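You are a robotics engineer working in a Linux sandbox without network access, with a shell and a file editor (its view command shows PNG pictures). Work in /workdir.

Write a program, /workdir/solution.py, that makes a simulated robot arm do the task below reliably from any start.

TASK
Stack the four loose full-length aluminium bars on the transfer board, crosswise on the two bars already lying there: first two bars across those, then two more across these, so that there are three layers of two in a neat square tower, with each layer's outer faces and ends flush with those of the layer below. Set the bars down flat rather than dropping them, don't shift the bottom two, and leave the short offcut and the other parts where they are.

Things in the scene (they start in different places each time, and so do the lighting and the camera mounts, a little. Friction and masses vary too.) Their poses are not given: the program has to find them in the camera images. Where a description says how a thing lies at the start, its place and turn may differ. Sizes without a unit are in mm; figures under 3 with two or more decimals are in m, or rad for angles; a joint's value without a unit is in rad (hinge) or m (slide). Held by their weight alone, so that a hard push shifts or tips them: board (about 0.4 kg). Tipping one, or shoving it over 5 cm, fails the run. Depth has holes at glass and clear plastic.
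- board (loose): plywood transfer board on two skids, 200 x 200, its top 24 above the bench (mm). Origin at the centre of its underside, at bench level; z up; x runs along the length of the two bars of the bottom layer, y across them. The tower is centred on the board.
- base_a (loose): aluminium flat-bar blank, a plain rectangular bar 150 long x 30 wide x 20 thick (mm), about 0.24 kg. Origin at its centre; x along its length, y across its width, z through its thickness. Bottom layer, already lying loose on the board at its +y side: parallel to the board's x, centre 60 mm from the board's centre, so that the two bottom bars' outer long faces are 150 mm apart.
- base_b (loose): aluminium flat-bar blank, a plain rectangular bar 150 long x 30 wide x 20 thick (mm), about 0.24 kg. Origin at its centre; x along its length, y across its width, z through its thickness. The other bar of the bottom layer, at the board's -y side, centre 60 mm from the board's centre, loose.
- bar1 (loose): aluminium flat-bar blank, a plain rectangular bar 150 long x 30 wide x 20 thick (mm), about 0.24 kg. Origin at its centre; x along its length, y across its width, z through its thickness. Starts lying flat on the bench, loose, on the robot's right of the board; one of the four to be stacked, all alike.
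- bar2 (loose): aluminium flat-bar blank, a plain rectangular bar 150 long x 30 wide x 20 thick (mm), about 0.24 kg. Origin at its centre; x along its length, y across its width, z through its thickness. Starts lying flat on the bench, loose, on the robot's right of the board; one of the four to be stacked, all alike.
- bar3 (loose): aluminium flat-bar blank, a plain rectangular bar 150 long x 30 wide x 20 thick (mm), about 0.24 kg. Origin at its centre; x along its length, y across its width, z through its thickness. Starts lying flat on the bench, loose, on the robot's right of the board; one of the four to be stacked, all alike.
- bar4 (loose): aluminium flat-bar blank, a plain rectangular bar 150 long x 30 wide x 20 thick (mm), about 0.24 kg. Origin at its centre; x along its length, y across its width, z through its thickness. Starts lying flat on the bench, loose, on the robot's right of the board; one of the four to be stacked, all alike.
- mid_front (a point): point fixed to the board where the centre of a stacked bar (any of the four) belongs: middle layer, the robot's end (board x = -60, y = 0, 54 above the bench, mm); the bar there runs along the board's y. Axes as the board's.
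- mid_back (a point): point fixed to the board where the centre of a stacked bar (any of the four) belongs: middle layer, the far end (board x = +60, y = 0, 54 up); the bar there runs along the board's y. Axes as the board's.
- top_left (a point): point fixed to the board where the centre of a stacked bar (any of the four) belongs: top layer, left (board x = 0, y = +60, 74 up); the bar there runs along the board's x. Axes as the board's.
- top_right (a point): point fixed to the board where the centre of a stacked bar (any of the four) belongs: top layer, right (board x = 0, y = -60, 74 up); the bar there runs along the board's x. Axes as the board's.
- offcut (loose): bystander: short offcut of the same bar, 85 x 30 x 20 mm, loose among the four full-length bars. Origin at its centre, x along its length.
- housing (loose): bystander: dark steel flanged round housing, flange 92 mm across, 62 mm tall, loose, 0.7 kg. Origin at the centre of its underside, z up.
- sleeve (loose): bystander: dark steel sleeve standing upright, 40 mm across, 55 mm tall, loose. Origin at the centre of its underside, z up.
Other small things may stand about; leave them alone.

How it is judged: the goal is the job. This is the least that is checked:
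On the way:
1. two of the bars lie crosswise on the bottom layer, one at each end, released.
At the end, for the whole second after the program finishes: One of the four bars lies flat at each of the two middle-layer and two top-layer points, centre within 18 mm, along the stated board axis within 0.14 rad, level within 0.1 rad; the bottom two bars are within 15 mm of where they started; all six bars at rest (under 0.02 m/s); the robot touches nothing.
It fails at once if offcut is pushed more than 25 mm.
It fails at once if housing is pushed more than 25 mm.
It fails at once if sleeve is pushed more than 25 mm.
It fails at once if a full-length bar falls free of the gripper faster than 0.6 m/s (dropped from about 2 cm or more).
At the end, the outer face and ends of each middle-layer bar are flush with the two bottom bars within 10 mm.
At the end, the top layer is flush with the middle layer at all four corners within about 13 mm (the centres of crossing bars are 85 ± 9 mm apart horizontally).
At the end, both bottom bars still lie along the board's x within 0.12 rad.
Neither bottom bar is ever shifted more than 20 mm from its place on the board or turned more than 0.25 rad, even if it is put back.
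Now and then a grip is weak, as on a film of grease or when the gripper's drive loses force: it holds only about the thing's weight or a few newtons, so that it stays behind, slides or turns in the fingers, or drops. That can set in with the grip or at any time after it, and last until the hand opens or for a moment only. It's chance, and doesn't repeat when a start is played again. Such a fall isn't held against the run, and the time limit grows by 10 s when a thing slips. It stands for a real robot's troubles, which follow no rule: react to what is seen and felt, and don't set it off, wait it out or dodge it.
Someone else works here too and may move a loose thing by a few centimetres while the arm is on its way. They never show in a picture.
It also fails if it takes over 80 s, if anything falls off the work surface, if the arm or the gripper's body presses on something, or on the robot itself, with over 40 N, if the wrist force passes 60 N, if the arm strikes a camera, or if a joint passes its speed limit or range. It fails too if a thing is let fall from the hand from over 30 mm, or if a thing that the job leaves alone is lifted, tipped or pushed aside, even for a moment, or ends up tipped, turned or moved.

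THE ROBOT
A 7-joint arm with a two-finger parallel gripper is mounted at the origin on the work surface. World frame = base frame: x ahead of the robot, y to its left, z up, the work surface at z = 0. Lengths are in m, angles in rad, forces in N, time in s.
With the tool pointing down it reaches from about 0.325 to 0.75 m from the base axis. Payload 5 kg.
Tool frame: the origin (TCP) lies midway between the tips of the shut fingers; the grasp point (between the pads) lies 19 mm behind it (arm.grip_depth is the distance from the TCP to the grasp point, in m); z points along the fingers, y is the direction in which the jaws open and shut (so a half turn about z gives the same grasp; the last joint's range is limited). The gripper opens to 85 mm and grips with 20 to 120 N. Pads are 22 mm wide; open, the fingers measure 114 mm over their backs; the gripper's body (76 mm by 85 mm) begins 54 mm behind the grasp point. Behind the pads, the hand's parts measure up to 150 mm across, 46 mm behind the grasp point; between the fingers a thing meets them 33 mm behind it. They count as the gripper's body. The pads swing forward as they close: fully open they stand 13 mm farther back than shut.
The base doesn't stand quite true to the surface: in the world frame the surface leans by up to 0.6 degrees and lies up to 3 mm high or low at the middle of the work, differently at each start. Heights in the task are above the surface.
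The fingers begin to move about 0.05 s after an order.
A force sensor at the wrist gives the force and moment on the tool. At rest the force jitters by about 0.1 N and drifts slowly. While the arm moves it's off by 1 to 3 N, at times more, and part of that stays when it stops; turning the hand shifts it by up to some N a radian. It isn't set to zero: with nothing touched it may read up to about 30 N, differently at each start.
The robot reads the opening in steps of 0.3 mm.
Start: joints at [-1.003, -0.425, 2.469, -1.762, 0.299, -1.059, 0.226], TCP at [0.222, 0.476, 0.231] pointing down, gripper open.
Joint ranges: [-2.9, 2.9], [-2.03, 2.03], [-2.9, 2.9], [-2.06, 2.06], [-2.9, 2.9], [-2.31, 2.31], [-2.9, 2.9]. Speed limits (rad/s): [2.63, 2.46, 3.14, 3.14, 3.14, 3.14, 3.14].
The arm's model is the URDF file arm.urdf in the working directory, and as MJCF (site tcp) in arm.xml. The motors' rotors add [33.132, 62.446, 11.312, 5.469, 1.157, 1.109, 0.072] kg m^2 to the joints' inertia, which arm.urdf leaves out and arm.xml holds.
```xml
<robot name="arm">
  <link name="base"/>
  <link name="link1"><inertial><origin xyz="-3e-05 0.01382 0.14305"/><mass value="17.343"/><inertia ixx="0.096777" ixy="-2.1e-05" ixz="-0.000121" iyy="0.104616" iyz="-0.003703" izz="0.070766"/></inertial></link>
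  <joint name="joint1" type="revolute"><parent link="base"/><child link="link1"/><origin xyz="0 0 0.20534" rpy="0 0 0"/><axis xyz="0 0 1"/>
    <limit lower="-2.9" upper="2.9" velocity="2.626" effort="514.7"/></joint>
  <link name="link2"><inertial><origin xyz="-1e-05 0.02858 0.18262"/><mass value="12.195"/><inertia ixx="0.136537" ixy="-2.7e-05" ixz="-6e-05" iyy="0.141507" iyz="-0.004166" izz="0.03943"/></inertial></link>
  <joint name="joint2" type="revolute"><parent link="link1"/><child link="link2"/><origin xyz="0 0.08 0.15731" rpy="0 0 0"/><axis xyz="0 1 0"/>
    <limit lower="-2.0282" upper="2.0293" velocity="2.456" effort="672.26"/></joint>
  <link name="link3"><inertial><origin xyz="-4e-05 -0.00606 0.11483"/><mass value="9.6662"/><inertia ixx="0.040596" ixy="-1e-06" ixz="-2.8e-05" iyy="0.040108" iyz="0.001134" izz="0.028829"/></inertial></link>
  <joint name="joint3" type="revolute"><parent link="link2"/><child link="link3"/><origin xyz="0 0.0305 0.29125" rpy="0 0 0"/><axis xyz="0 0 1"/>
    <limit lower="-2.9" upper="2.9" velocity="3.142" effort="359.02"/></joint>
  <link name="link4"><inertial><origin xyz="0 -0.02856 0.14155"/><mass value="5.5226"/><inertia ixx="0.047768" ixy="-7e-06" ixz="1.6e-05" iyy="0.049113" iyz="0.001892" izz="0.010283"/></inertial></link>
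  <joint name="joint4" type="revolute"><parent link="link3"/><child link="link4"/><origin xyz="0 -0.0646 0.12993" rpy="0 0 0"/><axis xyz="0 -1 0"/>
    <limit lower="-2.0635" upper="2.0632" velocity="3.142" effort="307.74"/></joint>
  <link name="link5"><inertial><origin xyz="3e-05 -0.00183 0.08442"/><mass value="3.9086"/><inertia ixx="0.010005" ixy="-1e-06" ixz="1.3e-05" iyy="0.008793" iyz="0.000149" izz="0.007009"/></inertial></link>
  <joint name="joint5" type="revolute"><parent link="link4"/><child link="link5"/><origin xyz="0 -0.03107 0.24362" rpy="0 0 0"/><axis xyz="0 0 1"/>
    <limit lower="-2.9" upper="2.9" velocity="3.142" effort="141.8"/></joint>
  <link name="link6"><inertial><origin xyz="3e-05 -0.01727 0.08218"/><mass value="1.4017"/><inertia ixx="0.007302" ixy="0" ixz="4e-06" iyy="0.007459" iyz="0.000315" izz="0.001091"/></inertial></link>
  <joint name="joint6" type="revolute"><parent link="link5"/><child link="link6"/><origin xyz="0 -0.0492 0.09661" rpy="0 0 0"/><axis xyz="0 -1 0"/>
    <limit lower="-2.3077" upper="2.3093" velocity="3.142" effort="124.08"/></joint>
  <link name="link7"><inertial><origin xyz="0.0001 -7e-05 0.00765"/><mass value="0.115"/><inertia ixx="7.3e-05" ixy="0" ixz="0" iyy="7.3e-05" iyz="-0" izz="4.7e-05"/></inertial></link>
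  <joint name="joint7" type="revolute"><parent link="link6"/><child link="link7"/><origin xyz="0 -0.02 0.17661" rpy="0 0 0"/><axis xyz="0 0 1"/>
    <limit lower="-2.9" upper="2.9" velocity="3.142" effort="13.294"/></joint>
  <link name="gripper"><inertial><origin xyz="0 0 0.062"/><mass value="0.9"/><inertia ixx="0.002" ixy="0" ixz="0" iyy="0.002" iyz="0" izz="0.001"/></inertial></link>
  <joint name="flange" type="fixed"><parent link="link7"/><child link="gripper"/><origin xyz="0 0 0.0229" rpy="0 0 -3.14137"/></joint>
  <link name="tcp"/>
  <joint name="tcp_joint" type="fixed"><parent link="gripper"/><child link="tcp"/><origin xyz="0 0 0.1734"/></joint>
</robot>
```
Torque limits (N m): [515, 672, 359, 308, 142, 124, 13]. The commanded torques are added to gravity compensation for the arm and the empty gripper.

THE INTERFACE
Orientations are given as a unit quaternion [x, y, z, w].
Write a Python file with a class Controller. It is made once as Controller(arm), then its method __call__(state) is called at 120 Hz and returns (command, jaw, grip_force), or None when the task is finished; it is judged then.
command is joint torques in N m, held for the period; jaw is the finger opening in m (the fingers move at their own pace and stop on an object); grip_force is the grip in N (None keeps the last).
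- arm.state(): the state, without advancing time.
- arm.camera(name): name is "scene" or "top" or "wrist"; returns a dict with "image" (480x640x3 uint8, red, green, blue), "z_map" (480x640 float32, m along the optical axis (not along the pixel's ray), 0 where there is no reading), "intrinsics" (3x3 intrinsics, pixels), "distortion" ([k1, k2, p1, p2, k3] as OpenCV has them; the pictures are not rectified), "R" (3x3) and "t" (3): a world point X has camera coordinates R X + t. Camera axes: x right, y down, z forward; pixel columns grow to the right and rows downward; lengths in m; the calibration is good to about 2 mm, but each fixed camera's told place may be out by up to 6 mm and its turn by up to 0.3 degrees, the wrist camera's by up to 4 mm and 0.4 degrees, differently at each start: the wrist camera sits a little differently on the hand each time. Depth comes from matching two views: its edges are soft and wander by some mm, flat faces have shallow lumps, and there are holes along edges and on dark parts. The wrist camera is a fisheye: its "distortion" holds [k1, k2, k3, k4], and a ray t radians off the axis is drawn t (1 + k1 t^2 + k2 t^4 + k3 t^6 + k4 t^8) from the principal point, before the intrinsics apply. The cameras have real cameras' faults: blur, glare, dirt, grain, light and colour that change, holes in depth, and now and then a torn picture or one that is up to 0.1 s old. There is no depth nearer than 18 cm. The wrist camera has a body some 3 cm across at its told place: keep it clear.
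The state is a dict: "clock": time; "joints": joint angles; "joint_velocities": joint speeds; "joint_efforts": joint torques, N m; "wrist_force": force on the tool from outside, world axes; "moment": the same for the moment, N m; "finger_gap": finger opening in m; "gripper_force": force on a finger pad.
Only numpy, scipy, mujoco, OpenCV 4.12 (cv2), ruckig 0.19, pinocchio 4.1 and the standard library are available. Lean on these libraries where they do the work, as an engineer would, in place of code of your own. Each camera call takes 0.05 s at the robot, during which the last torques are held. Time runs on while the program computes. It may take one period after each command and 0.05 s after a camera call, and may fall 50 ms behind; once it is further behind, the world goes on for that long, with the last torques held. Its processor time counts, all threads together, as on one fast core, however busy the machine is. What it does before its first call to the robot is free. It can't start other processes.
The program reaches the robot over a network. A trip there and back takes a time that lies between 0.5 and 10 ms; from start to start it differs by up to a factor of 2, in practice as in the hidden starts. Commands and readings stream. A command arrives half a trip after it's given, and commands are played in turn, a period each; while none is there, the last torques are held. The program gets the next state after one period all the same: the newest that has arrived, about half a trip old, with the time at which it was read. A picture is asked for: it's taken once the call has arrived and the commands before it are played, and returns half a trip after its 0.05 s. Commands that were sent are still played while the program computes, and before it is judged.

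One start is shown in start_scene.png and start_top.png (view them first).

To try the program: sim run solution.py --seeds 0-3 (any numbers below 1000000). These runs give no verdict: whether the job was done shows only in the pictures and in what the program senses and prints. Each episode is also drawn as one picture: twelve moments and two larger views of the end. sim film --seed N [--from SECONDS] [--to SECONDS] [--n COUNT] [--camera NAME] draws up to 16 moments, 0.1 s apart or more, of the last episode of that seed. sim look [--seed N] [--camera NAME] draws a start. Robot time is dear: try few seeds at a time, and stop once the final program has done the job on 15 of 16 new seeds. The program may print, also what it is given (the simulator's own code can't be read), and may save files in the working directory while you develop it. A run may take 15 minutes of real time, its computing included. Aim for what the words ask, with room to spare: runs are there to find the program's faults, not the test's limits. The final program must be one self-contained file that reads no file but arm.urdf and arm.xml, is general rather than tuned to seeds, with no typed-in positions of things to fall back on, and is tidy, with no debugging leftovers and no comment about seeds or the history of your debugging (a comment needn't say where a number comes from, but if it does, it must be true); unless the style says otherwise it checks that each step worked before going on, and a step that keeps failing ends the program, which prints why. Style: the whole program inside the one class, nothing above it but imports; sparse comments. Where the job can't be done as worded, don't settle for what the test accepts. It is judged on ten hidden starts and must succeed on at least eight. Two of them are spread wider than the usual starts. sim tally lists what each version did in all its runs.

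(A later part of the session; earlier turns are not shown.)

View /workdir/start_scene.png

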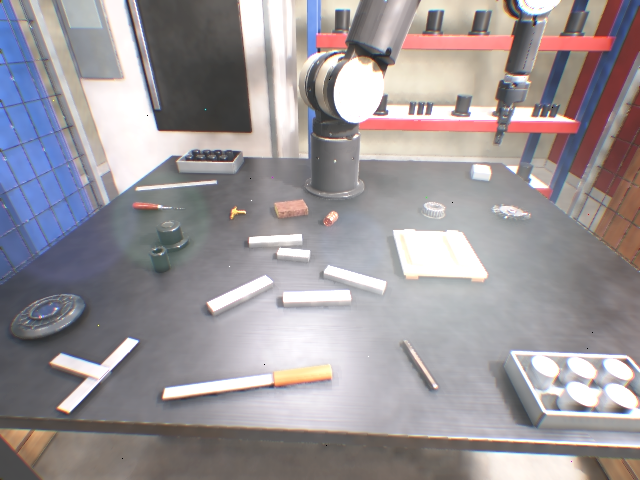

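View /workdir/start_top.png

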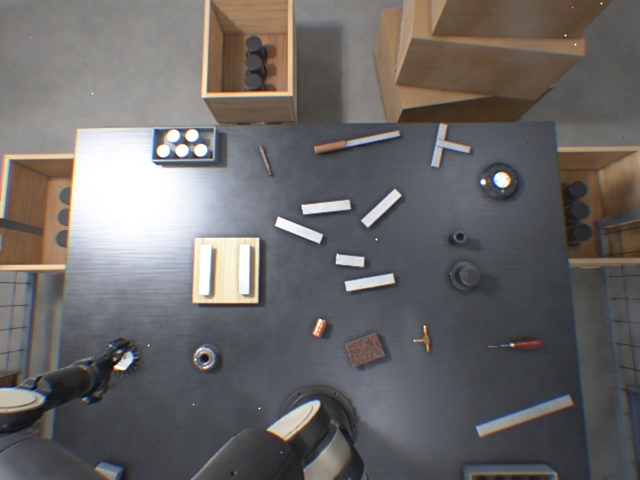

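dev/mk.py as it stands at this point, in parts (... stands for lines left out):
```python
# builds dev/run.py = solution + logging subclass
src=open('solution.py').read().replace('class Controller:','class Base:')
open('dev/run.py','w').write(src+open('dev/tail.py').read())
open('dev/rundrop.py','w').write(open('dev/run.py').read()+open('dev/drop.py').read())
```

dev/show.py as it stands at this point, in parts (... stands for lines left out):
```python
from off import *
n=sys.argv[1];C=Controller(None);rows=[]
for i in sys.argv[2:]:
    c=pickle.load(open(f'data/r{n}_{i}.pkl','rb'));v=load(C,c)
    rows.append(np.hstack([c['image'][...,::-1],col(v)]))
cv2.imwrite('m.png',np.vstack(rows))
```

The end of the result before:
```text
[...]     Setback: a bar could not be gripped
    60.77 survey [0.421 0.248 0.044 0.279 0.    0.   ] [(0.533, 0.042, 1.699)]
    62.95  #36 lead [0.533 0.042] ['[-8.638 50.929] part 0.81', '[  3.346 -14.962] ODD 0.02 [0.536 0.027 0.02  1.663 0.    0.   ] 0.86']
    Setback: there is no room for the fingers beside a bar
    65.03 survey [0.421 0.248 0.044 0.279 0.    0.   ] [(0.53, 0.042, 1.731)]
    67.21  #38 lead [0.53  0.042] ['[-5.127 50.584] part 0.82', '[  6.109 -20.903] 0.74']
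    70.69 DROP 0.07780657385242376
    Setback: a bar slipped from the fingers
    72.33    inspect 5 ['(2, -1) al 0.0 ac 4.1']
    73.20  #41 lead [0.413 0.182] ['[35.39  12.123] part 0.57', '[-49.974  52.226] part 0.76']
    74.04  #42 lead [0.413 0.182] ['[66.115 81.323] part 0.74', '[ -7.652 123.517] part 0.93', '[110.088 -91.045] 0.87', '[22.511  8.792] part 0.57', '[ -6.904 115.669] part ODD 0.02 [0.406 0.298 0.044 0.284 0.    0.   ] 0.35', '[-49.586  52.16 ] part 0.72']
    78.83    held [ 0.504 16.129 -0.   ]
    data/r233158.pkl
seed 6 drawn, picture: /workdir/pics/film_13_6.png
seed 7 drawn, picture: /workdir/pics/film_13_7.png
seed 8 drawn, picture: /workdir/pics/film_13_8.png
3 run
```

```bash
cd /workdir; python dev/show.py 233158 8 23 29 36; cp m.png m0.png; python dev/show.py 233118 24 25 29 32
```

View /workdir/m0.png

View /workdir/m.png

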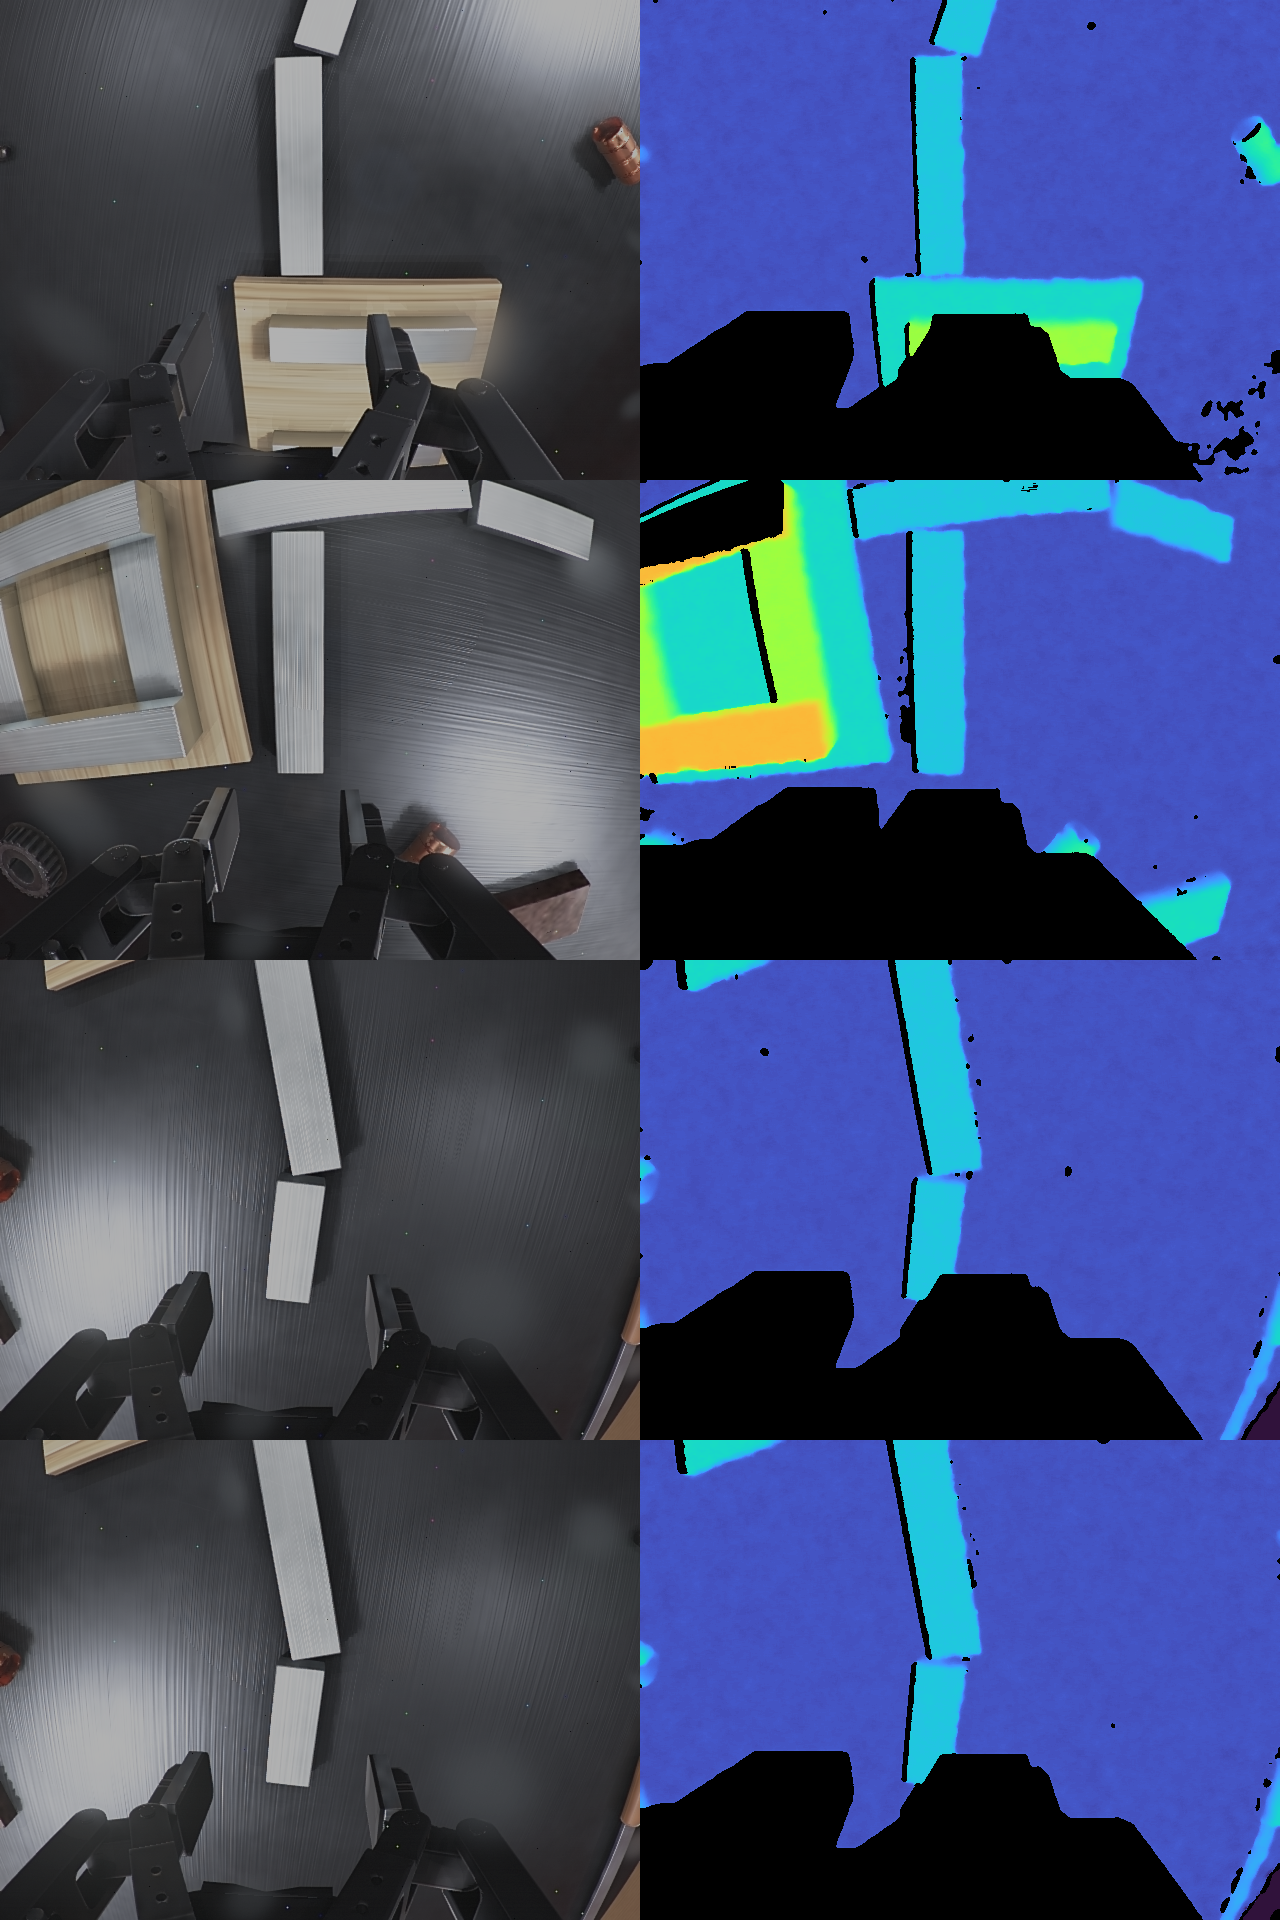

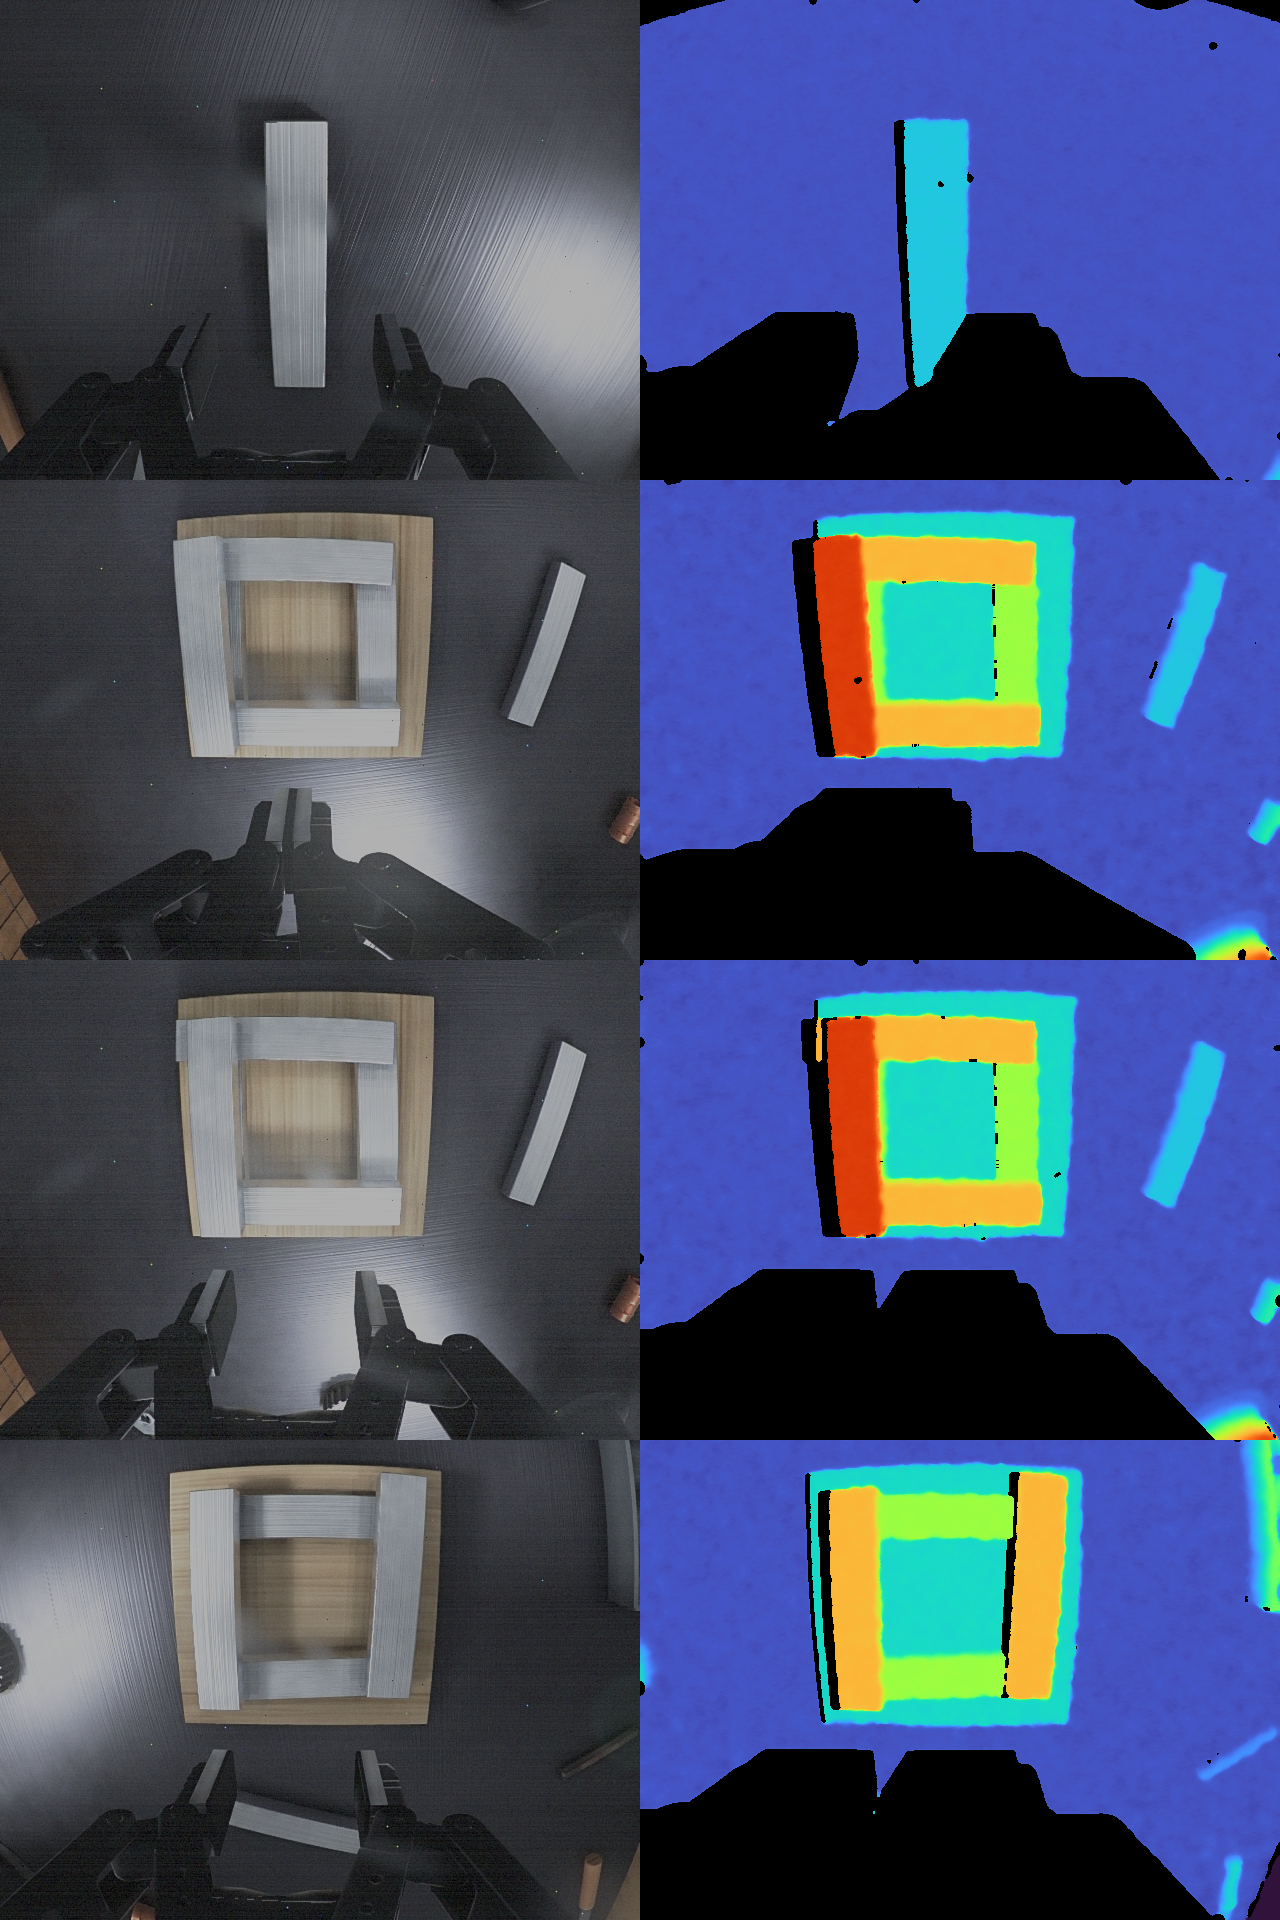

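```bash
cd /workdir; python - <<'E'
s=open('solution.py').read()
def rep(a,b,new):
    global s
    i=s.index(a);j=s.index(b,i);s=s[:i]+new+s[j:]
rep("    @staticmethod\n    def votes","    def survey(",'''    def fit(self, view, guess, size, reach, sweep, offsets=(0,), step=0.001, tolerance=0.002):
        """Slides and turns rectangles, `offsets` across, in the guess's plane to fit best.

        A node counts for the fit where the plane is solid, against it where the camera sees
        through the plane, and not at all where it is hidden. Solid beyond an end counts against.
        """
        span = reach + np.hypot(size[0] / 2, max(offsets) + size[1] / 2) + 6 * step
        heights = self.heights(view, guess, span, step)
        solid = (np.abs(heights) < tolerance).astype(np.float32)
        votes = solid - 2 * (heights <= -tolerance).astype(np.float32)
        middle, slack = len(votes) // 2, round(reach / step)
        long, wide = round(size[0] / step), round(size[1] / step)
        nodes = np.arange(-slack, slack + 1)

        def scores(angle):
            warp = cv2.getRotationMatrix2D((middle, middle), np.degrees(angle), 1)
            turned = cv2.warpAffine(votes, warp, votes.shape)
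            ends = cv2.blur(np.maximum(turned, 0), (4, wide))
            beyond = np.roll(ends, long // 2 + 3, 1) + np.roll(ends, -long // 2 - 3, 1)
            mean = cv2.blur(turned, (long, wide)) - 8 / long * beyond
            rows = [middle + round(offset / step) for offset in offsets]
            return sum(mean[row - slack:row + slack + 1, middle - slack:middle + slack + 1]
                       for row in rows) / len(rows)

        angle = 0.0
        for spread, spacing in ((sweep, 0.09), (0.06, 0.02), (0.02, 0.005)):
            angles = angle + spacing * np.arange(-np.ceil(spread / spacing), spread / spacing + 1)
            stack = []
            for trial in angles:
                stack.append(scores(trial))
                if len(stack) % 5 == 0:
                    yield
            stack = np.array(stack)
            angle = angles[stack.max((1, 2)).argmax()]
        weight = np.maximum(stack - stack.max() + 0.5 / long, 0)
        weight /= weight.sum()
        angle = weight.sum((1, 2)) @ angles
        x = (weight.sum((0, 1)) @ nodes - (1 - long % 2) / 2) * step
        y = (weight.sum((0, 2)) @ nodes - (1 - wide % 2) / 2) * step
        turned = Rotation.from_euler("ZYX", guess[3:]) * Rotation.from_rotvec([0, 0, angle])
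        return self.shifted(np.r_[guess[:3], turned.as_euler("ZYX")], x, y), stack.max()

    def faces(self, view):
        """The smooth patches above the bench, other than the board: (pitch and roll, points)."""
        points = view.points[::2, ::2]
        height = np.where(view.valid[::2, ::2], points[..., 2], np.float32(-1))
        rough = cv2.morphologyEx(height, cv2.MORPH_GRADIENT, np.ones((3, 3)))
        smooth = ((height > 0.016) & (rough < 0.003)).astype(np.uint8)
        _, labels, stats, _ = cv2.connectedComponentsWithStats(smooth, connectivity=4)
        for label in np.flatnonzero(stats[1:, cv2.CC_STAT_AREA] > 150) + 1:
            patch = points[labels == label].astype(float)
            for _ in range(3):
                normal = np.linalg.eigh(np.cov(patch.T))[1][:, 0]
                distance = np.abs((patch - patch.mean(0)) @ normal)
                patch = patch[distance <= np.percentile(distance, 85)]
            x, y, z = normal * np.sign(normal[2])
            centre = patch.mean(0)
            if abs(centre[2] - self.BOARD_TOP) < 0.002 and self.over_board(centre, 0.0):
                continue
            if z > np.cos(0.05):
                yield (0.0, 0.0), patch
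            elif z > 0.68:
                yield (np.arctan2(x, z), -np.arcsin(y)), patch

    def find_bars(self, view, place, radius):
        """Everything near the place that may be a bar; `whole` if both its ends are seen."""
        bars = []
        for tilt, patch in self.faces(view):
            patch = patch[np.hypot(*(patch[:, :2] - place[:2]).T) < radius]
            for _ in range(2):
                for bar in bars:
                    local = np.abs((patch - bar.pose[:3]) @ self.axes(bar.pose))
                    patch = patch[np.any(local > [0.08, 0.02, 0.004], 1)]
                if len(patch) < 100:
                    break
                bar = yield from self.fit_bar(view, np.r_[patch.mean(0), 0.0, tilt])
                if bar is None or any(self.lies_at(bar.pose, old.pose, 0.01, 0.1) for old in bars):
                    break
                bars.append(bar)
        return bars

    def fit_bar(self, view, face):
        away = np.abs(np.arange(-85, 86)) / 1000
        for width, thickness in ((self.WIDTH, self.THICK), (self.THICK, self.WIDTH)):
            if face[2] < thickness - 0.003:
                continue
            pose, score = yield from self.fit(view, face, (self.LENGTH, width), 0.07, np.pi / 2)
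            heights = self.heights(view, pose, 0.085, 0.001)
            solid, gone = np.abs(heights) < 0.002, heights <= -0.002
            inside = away < width / 2 - 0.002
            beside = (away > width / 2 + 0.0015) & (away < width / 2 + 0.0045)
            along = solid[inside].mean(0)
            if (score > 0.2 and gone[inside][:, away < 0.07].mean(0).max() < 0.35
                    and solid[beside].mean() < 0.5 and min(along[:6].mean(), along[-6:].mean()) < 0.5):
                whole = score > 0.55 and min(along[11:17].mean(), along[-17:-11].mean()) > 0.25
                return SimpleNamespace(pose=pose, width=width, thickness=thickness, whole=whole, score=score)
        return None

    def over_board(self, points, margin):
        local = (points[..., :2] - self.tower[:2]) @ self.axes(self.tower)[:2, :2]
        return np.abs(local).max(-1) < self.BOARD_HALF + margin

''')
s=s.replace("        on_board = np.abs((grid - self.tower[:2]) @ self.axes(self.tower)[:2, :2]).max(2)\n","").replace("(on_board > self.BOARD_HALF + 0.015)","~self.over_board(grid, 0.01)")
s=s.replace("stretch = np.hypot(*point[:2]) - 0.52","stretch = np.hypot(*(point - 0.373 * rot[:, 2])[:2]) - 0.52")
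s=s.replace("    def profile(",'''    def reachable(self, *poses):
        try:
            for pose in poses:
                self.inverse(pose, self.q)
        except self.Abort:
            return False
        return True

    def profile(''')
s=s.replace("self.find_bars(view, tower, 0.16)","self.find_bars(view, tower, 0.2)")
rep("    def sort_out(","    def run(",'''    def sort_out(self, bars):
        before, self.seated = self.seated, [(0, -1), (0, 1)]
        bars = [bar for bar in bars if not self.is_stacked(bar.pose)]

        def fills(bar, key):
            across = self.KNOCKED if key in before or self.idle_rounds > 1 else self.FLUSH
            # The ends of a bar that was found flush may since be hidden under the next layer.
            along = 0.016 if key in before and not bar.whole else across
            return self.lies_at(bar.pose, self.slot(*key), across, along)

        for self.layer in (1, 2):
            keys = [(self.layer, -1), (self.layer, 1)]
            self.seated += [key for key in keys if any(fills(bar, key) for bar in bars)]
            if not all(key in self.seated for key in keys):
                break
        loose = sorted((bar for bar in bars if not self.is_stacked(bar.pose)),
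                       key=lambda bar: -bar.pose[2])
        self.strays = [bar.pose for bar in loose if bar.pose[2] > self.BOARD_TOP + 0.01
                       and self.over_board(bar.pose, 0.06)]
        self.leads = [lead for lead in self.leads if not self.over_board(lead, 0.0)]
        for bar in loose:
            if bar.whole and bar.pose[2] <= self.BOARD_TOP + 0.01:
                self.forget_leads(bar.pose)
                self.leads.insert(0, bar.pose)

    def forget_leads(self, place):
        self.leads = [lead for lead in self.leads if np.hypot(*(lead - place)[:2]) > 0.05]

    def sight_bar(self, lead):
        """Hovers over the lead until a whole bar is in plain view there."""
        spot = lead
        for attempt, aside in enumerate((0.0, 0.0, 0.03, -0.03)):
            spot = self.handy(spot)
            height = max(spot[2], self.THICK) + (0.13 if attempt else 0.10)
            yield from self.travel(self.viewpoint(spot, height, aside))
            view = yield from self.look()
            bars = yield from self.find_bars(view, spot, 0.17 if attempt else 0.11)
            bars = [bar for bar in bars if not self.is_stacked(bar.pose)]
            if bars:
                bar = min(bars, key=lambda bar: np.linalg.norm((bar.pose - spot)[:3] * [1, 1, 4])
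                          + 0.05 * (not bar.whole))
                if bar.whole:
                    return bar, view
                spot = bar.pose
            elif attempt:
                break
        raise self.Setback("no whole bar lies where one was expected")

    def plan_grasp(self, bar, view):
        """The grip nearest the middle, and the widest opening, with room for the fingers."""
        pose = self.handy(bar.pose)
        bite = bar.thickness - self.THICK + self.BITE if bar.width == self.WIDTH else 0.009
        points = view.points[::2, ::2][view.valid[::2, ::2]]
        x, y, z = ((points - pose[:3]) @ self.axes(pose)).T
        y = np.abs(y)
        if np.sum((np.abs(x) < 0.072) & (y < bar.width / 2 - 0.003) & (z > 0.01)) > 30:
            raise self.Setback("something lies on a bar")
        tall = (z > 0.002 - bite) & (y > bar.width / 2 + 0.005) & (np.abs(x) < 0.08)
        x, y, z = x[tall], y[tall], z[tall]
        finger = np.interp(z + bite, [0.015, 0.035, 0.065], [0.0155, 0.020, 0.045])
        for shifts in ((0.0, 0.013, -0.013, 0.026, -0.026), (0.04, -0.04, 0.055, -0.055)):
            for play, shift in product((0.030, 0.018, 0.010, 0.006), shifts):
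                opening = bar.width + play
                if np.sum((np.abs(x - shift) < 0.015) & (y < opening / 2 + finger)) < 6:
                    bar.in_hand = self.level(-shift, 0, bite, 0)
                    grasp = self.shifted(pose, x=shift, z=-bite)
                    if not self.reachable(grasp, self.shifted(grasp, z=0.07)):
                        grasp[4:], bar.in_hand[4] = 0, grasp[4]
                    return grasp, opening
        raise self.Setback("there is no room for the fingers beside a bar")

    def pick(self, lead):
        self.jaw = self.WIDTH + 0.030
        for _ in range(3):
            bar, view = yield from self.sight_bar(lead)
            grasp, opening = self.plan_grasp(bar, view)
            self.jaw, lead = opening, bar.pose
            above = self.shifted(grasp, z=0.07)
            yield from self.move(above)
            view = yield from self.look()
            again, score = yield from self.fit(view, bar.pose, (self.LENGTH, bar.width), 0.03, 0.1)
            if score < 0.1 or not self.lies_at(again, bar.pose, 0.004, 0.008):
                continue
            blocked = yield from self.lower([(self.shifted(grasp, z=bar.in_hand[2] + 0.005), 0.3),
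                                             (self.shifted(grasp, z=-0.001), 0.04)])
            if not blocked:
                # The pads swing forward as they clamp; rising meanwhile spares the wrist.
                yield from self.set_jaw(bar.width + 0.003)
                self.jaw = 0.0
                yield from self.move(self.shifted(grasp, z=0.002))
                if not self.slipped(bar):
                    self.forget_leads(bar.pose)
                    if opening > bar.width + 0.025 and not self.over_board(bar.pose, 0.1):
                        self.free_spots.append(bar.pose)
                    return bar
                yield from self.set_jaw(opening)
            yield from self.move(above)
        raise self.Setback("a bar could not be gripped")

    def slipped(self, bar):
        if abs(self.state["finger_gap"] - bar.width) > 0.005:
            return True
        bar.last_held = self.q
        return False

    def check_grip(self, bar):
        if self.slipped(bar):
            yield from self.set_jaw(0.0)
            if self.state["finger_gap"] < 0.008:
                hand = self.pose(bar.last_held)
                self.leads.insert(0, self.level(*hand[:2], self.THICK, hand[3]))
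                raise self.Setback("a bar slipped from the fingers")
            bar.width, bar.awry = self.state["finger_gap"], True

    def carry(self, bar, goal):
        while (yield from self.travel(goal, speed=0.45, until=lambda: self.slipped(bar), braking=0.3)):
            yield from self.check_grip(bar)

    def hand_for(self, bar, target):
        """The hand's pose that has the held bar at the target."""
        hand = self.shifted(target, *(-bar.in_hand[:3] @ self.axes(bar.in_hand)))
        hand[4] = np.clip(-bar.in_hand[4], -0.3, 0.3)
        if not self.reachable(hand, self.raised(hand, self.HOVER)):
            hand[4] = 0
        return hand

    def set_down(self, bar, hand):
        """Lowers the bar, slowly at the last, and lets go once it is borne."""
        stages = [(self.raised(hand, 0.035 if bar.awry else 0.016), 0.25),
                  (self.raised(hand, 0.002), 0.02), (self.raised(hand, -0.006), 0.008)]
        while (yield from self.lower(stages, bar)) and self.slipped(bar):
            yield from self.check_grip(bar)
            stages = stages[-2:]
        yield from self.set_jaw(bar.width + 0.016)

    def stack(self, bar, side):
        """Carries the bar over a slot and sets it down; False if it is held too badly for that."""
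        yaw = self.handy(self.slot(self.layer, side))[3]

        def hand():
            slot = self.slot(self.layer, side)
            return self.hand_for(bar, self.level(*slot[:3], yaw + self.wrap(slot[3] - yaw)))

        for _ in range(3):
            yield from self.carry(bar, self.raised(hand(), self.HOVER))
            view = yield from self.look()
            tower, score = yield from self.locate_tower(view)
            yield from self.check_grip(bar)
            moved = np.abs(tower - self.tower)[[0, 1, 3]] > [0.003, 0.003, 0.03]
            if score < 0.1 or not moved.any():
                break
            self.tower = tower
        seen = self.locate_held(view)
        if seen is None or bar.awry:
            bar.awry = True
            return False
        if np.any(np.abs(seen - bar.in_hand)[[0, 2, 4]] > [0.0015, 0.004, 0.08]):
            bar.in_hand = seen
            yield from self.carry(bar, self.raised(hand(), 0.035))
        yield from self.set_down(bar, hand())
        return True

    def set_aside(self, bar):
        """Puts the held bar on a free spot of the bench, to be gripped anew."""
        spot = self.free_spots.pop() if self.free_spots else bar.pose
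        target = self.handy(self.level(*spot[:2], bar.thickness, spot[3]))
        hand = self.hand_for(bar, target)
        yield from self.carry(bar, self.level(*hand[:2], max(self.pose()[2], 0.125), hand[3]))
        if bar.thickness > self.THICK:
            # A bar on its edge is stood on one corner, past its balance, so that it lies down.
            outward = np.sign(self.axes(target)[:2, 1] @ target[:2])
            target[5] = 0.72 * outward * np.sign(np.hypot(*target[:2]) - 0.52)
            target[2] = bar.thickness * np.cos(0.72) + bar.width / 2 * np.sin(0.72)
            hand = self.hand_for(bar, target)
            yield from self.carry(bar, self.raised(hand, self.HOVER))
        yield from self.set_down(bar, hand)
        yield from self.move(self.shifted(self.pose(), z=0.05), speed=0.15)
        self.leads.insert(0, self.level(*spot[:2], self.THICK, spot[3]))

    def open_sides(self, bar):
        """The layer's empty slots that no other bar blocks, in the order to fill them."""
        others = [pose for pose in self.strays if not self.lies_at(pose, bar.pose, 0.02, 0.04)]
        slots = {side: self.slot(self.layer, side) for side in (-1, 1)
                 if (self.layer, side) not in self.seated}
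        sides = [side for side, slot in slots.items() if not any(
            np.all(np.abs(self.centre_line(pose, slot))[:, :2] < [0.1, 0.05], 1).any()
            for pose in others)]
        return sorted(sides, reverse=not self.strays,
                      key=lambda side: np.hypot(*(slots[side] - bar.pose)[:2]))

    def move_one_bar(self):
        if not self.strays and not self.leads:
            yield from self.travel(self.level(0.25, 0.45, 0.22, 0.5))
            yield from self.survey()
            if not self.leads:
                raise self.Setback("no loose bar is to be seen")
        lead = self.strays[0] if self.strays else self.leads.pop(0)
        bar = yield from self.pick(lead)
        if not self.strays and np.hypot(*(lead - bar.pose)[:2]) > 0.07:
            self.leads.append(lead)
        sides = self.open_sides(bar)
        fit_to_stack = sides and bar.width == self.WIDTH and abs(bar.in_hand[0]) < 0.03
        if not (fit_to_stack and (yield from self.stack(bar, sides[0]))):
            yield from self.set_aside(bar)

''')
s=s.replace("bite = bar.thickness - self.THICK + self.BITE if","bite = self.BITE if")
s=s.replace("whole=whole, score=score)","whole=whole, awry=False, score=score)")
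s=s.replace("    def pose(self):\n        point, rot = self.forward(self.q)","    def pose(self, q=None):\n        point, rot = self.forward(self.q if q is None else q)")
s=s.replace("    def shifted(",'''    @staticmethod
    def raised(pose, height):
        return pose + [0, 0, height, 0, 0, 0]

    def shifted(''')
s=s.replace("start + [0, 0, rise, 0, 0, 0]","self.raised(start, rise)")
s=s.replace("FLUSH = 0.004","FLUSH, KNOCKED = 0.004, 0.006")
s=s.replace("best, idle_rounds = 0, 0","best = 0").replace("idle_rounds = 0 if len(self.seated) > best else idle_rounds + 1","self.idle_rounds = 0 if len(self.seated) > best else self.idle_rounds + 1").replace("if idle_rounds > 5","if self.idle_rounds > 5")
s=s.replace("        self.job = self.run()","        self.idle_rounds = 0\n        self.job = self.run()")
s=s.replace("from types","from itertools import product\nfrom types")
open('solution.py','w').write(s)
t=open('dev/tail.py').read().replace("rad<.16","rad<.18")
open('dev/tail.py','w').write(t)
E
cat > dev/fb.py <<'E'
from off import *
C=Controller(None);n=sys.argv[1]
for i in sys.argv[2:]:
    c=pickle.load(open(f'data/r{n}_{i}.pkl','rb'));v=load(C,c);t=time.time()
    B=run(C.find_bars(v,C.shifted(C.pose(),x=.04),.17));print(i,'%.2f s'%(time.time()-t),run(C.locate_board(v)))
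    for b in B: print('    ',b.pose,b.width,b.whole,'%.2f'%b.score,'stack' if C.is_stacked(b.pose) else '')
E
python dev/fb.py 233158 7 8 20 21 23 24 29 31 33 36 38 42;python dev/fb.py 233118 25 29 32 36
```

```text
7 0.12 s (array([0.4226, 0.2488, 0.024 , 0.285 , 0.    , 0.    ]), np.float32(0.33245))
     [ 0.5226  0.0892  0.02   -1.2683  0.      0.    ] 0.03 False 0.72 
     [0.4372 0.1896 0.0439 0.2785 0.     0.    ] 0.03 True 0.90 stack
8 0.16 s (array([0.4226, 0.2483, 0.024 , 0.2869, 0.    , 0.    ]), np.float32(0.18090001))
     [ 0.5232  0.0897  0.02   -1.2572  0.      0.    ] 0.03 True 0.88 
     [0.4382 0.1898 0.0438 0.28   0.     0.    ] 0.03 False 0.33 stack
20 0.35 s (array([0.4215, 0.2488, 0.024 , 0.2877, 0.    , 0.    ]), np.float32(0.3882858))
     [ 0.4784  0.2645  0.0636 -1.2959  0.      0.    ] 0.03 True 0.73 
     [ 0.5238  0.0903  0.0201 -1.286   0.      0.    ] 0.03 True 0.71 
     [0.4342 0.1896 0.0439 0.2845 0.     0.    ] 0.03 False 0.56 stack
     [0.4022 0.3035 0.0439 0.2836 0.     0.    ] 0.03 False 0.55 stack
     [0.4228 0.1027 0.0198 0.1396 0.     0.    ] 0.03 True 0.68 
     [ 0.3647  0.2309  0.0638 -1.2992  0.      0.    ] 0.03 True 0.84 
21 0.34 s (array([0.4228, 0.2486, 0.024 , 0.2843, 0.    , 0.    ]), np.float32(0.3326173))
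     [0.422  0.1017 0.0199 0.1474 0.     0.    ] 0.03 True 0.74 
     [0.4394 0.1902 0.0439 0.2835 0.     0.    ] 0.03 False 0.57 stack
     [ 0.479   0.264   0.0637 -1.2909  0.      0.    ] 0.03 False 0.65 
     [0.3967 0.301  0.044  0.2829 0.     0.    ] 0.03 False 0.58 stack
     [ 0.3636  0.2307  0.0638 -1.2883  0.      0.    ] 0.03 False 0.69 
23 0.28 s (array([0.424 , 0.2471, 0.024 , 0.2814, 0.    , 0.    ]), np.float32(0.324975))
     [0.4219 0.1019 0.0198 0.1505 0.     0.    ] 0.03 True 0.88 
     [0.4384 0.1887 0.0439 0.2837 0.     0.    ] 0.03 False 0.59 stack
     [ 0.3649  0.2299  0.0636 -1.2985  0.      0.    ] 0.03 False 0.81 
24 0.35 s (array([0.4222, 0.2471, 0.024 , 0.2799, 0.    , 0.    ]), np.float32(0.371075))
     [ 0.5238  0.0913  0.0199 -1.2823  0.      0.    ] 0.03 True 0.76 
     [ 0.4806  0.2635  0.0637 -1.3067  0.      0.    ] 0.03 False 0.78 
     [0.4208 0.1019 0.0198 0.1475 0.     0.    ] 0.03 False 0.84 
     [0.4368 0.1883 0.0438 0.2736 0.     0.    ] 0.03 False 0.58 stack
     [ 0.3647  0.23    0.0637 -1.3074  0.      0.    ] 0.03 True 0.87 
29 0.12 s (array([0.42  , 0.2483, 0.024 , 0.2989, 0.    , 0.    ]), np.float32(0.014175025))
     [ 0.5245  0.0929  0.0199 -1.2746  0.      0.    ] 0.03 False 0.79 
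31 0.11 s (array([0.4221, 0.248 , 0.024 , 0.2789, 0.    , 0.    ]), np.float32(0.0044006836))
     [ 0.5251  0.0919  0.02   -1.2859  0.      0.    ] 0.03 False 0.66 
33 0.12 s (array([0.4219, 0.2486, 0.024 , 0.2791, 0.    , 0.    ]), np.float32(0.002725))
36 0.12 s (array([0.422 , 0.2475, 0.024 , 0.2795, 0.    , 0.    ]), np.float32(0.019325))
     [ 0.5241  0.0934  0.0199 -1.2763  0.      0.    ] 0.03 False 0.80 
38 0.12 s (array([0.4202, 0.2485, 0.024 , 0.2984, 0.    , 0.    ]), np.float32(0.011127393))
     [ 0.5249  0.0929  0.02   -1.2808  0.      0.    ] 0.03 False 0.81 
42 0.38 s (array([0.4233, 0.249 , 0.024 , 0.2882, 0.    , 0.    ]), np.float32(0.3270608))
     [ 0.4791  0.2635  0.0638 -1.3065  0.      0.    ] 0.03 False 0.71 
     [0.4056 0.3058 0.0838 0.2426 0.     0.    ] 0.03 False 0.93 
     [ 0.5236  0.091   0.02   -1.2787  0.      0.    ] 0.03 True 0.81 
     [0.4356 0.1912 0.0439 0.2654 0.     0.    ] 0.03 False 0.56 stack
     [0.4043 0.3035 0.044  0.2849 0.     0.    ] 0.03 False 0.23 stack
     [ 0.3633  0.2344  0.0637 -1.3044  0.      0.    ] 0.03 False 0.69 
25 0.23 s (array([ 0.5304,  0.345 ,  0.024 , -0.1236,  0.    ,  0.    ]), np.float32(0.357))
     [ 0.5415  0.4071  0.084  -0.0904  0.      0.    ] 0.03 True 0.91 
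     [0.593  0.3501 0.064  1.4135 0.     0.    ] 0.03 False 0.57 
     [ 0.5214  0.2907  0.044  -0.0904  0.      0.    ] 0.03 False 0.54 stack
     [0.4748 0.3557 0.0639 1.4502 0.     0.    ] 0.03 False 0.64 
29 0.22 s (array([ 0.5309,  0.345 ,  0.024 , -0.1179,  0.    ,  0.    ]), np.float32(0.36045))
     [ 0.5395  0.4013  0.084  -0.1235  0.      0.    ] 0.03 True 0.89 
     [0.5929 0.3503 0.064  1.4135 0.     0.    ] 0.03 True 0.57 
     [ 0.5217  0.2901  0.0439 -0.0778  0.      0.    ] 0.03 False 0.54 stack
     [0.4749 0.3553 0.064  1.444  0.     0.    ] 0.03 False 0.61 
32 0.23 s (array([ 0.532 ,  0.3452,  0.024 , -0.1206,  0.    ,  0.    ]), np.float32(0.371225))
     [0.5944 0.3503 0.064  1.4073 0.     0.    ] 0.03 True 0.86 
     [0.4759 0.356  0.0639 1.4422 0.     0.    ] 0.03 True 0.91 
     [ 0.5388  0.4049  0.044  -0.1315  0.      0.    ] 0.03 False 0.50 stack
     [ 0.5232  0.292   0.044  -0.0837  0.      0.    ] 0.03 False 0.48 stack
36 0.25 s (array([ 0.5317,  0.3451,  0.024 , -0.124 ,  0.    ,  0.    ]), np.float32(0.370675))
     [0.4761 0.3557 0.0639 1.4418 0.     0.    ] 0.03 True 0.93 
     [ 0.538   0.405   0.044  -0.1323  0.      0.    ] 0.03 False 0.48 stack
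     [0.5935 0.3376 0.064  1.456  0.     0.    ] 0.03 True 0.86 
     [ 0.5248  0.2916  0.0439 -0.079   0.      0.    ] 0.03 False 0.51 stack
```

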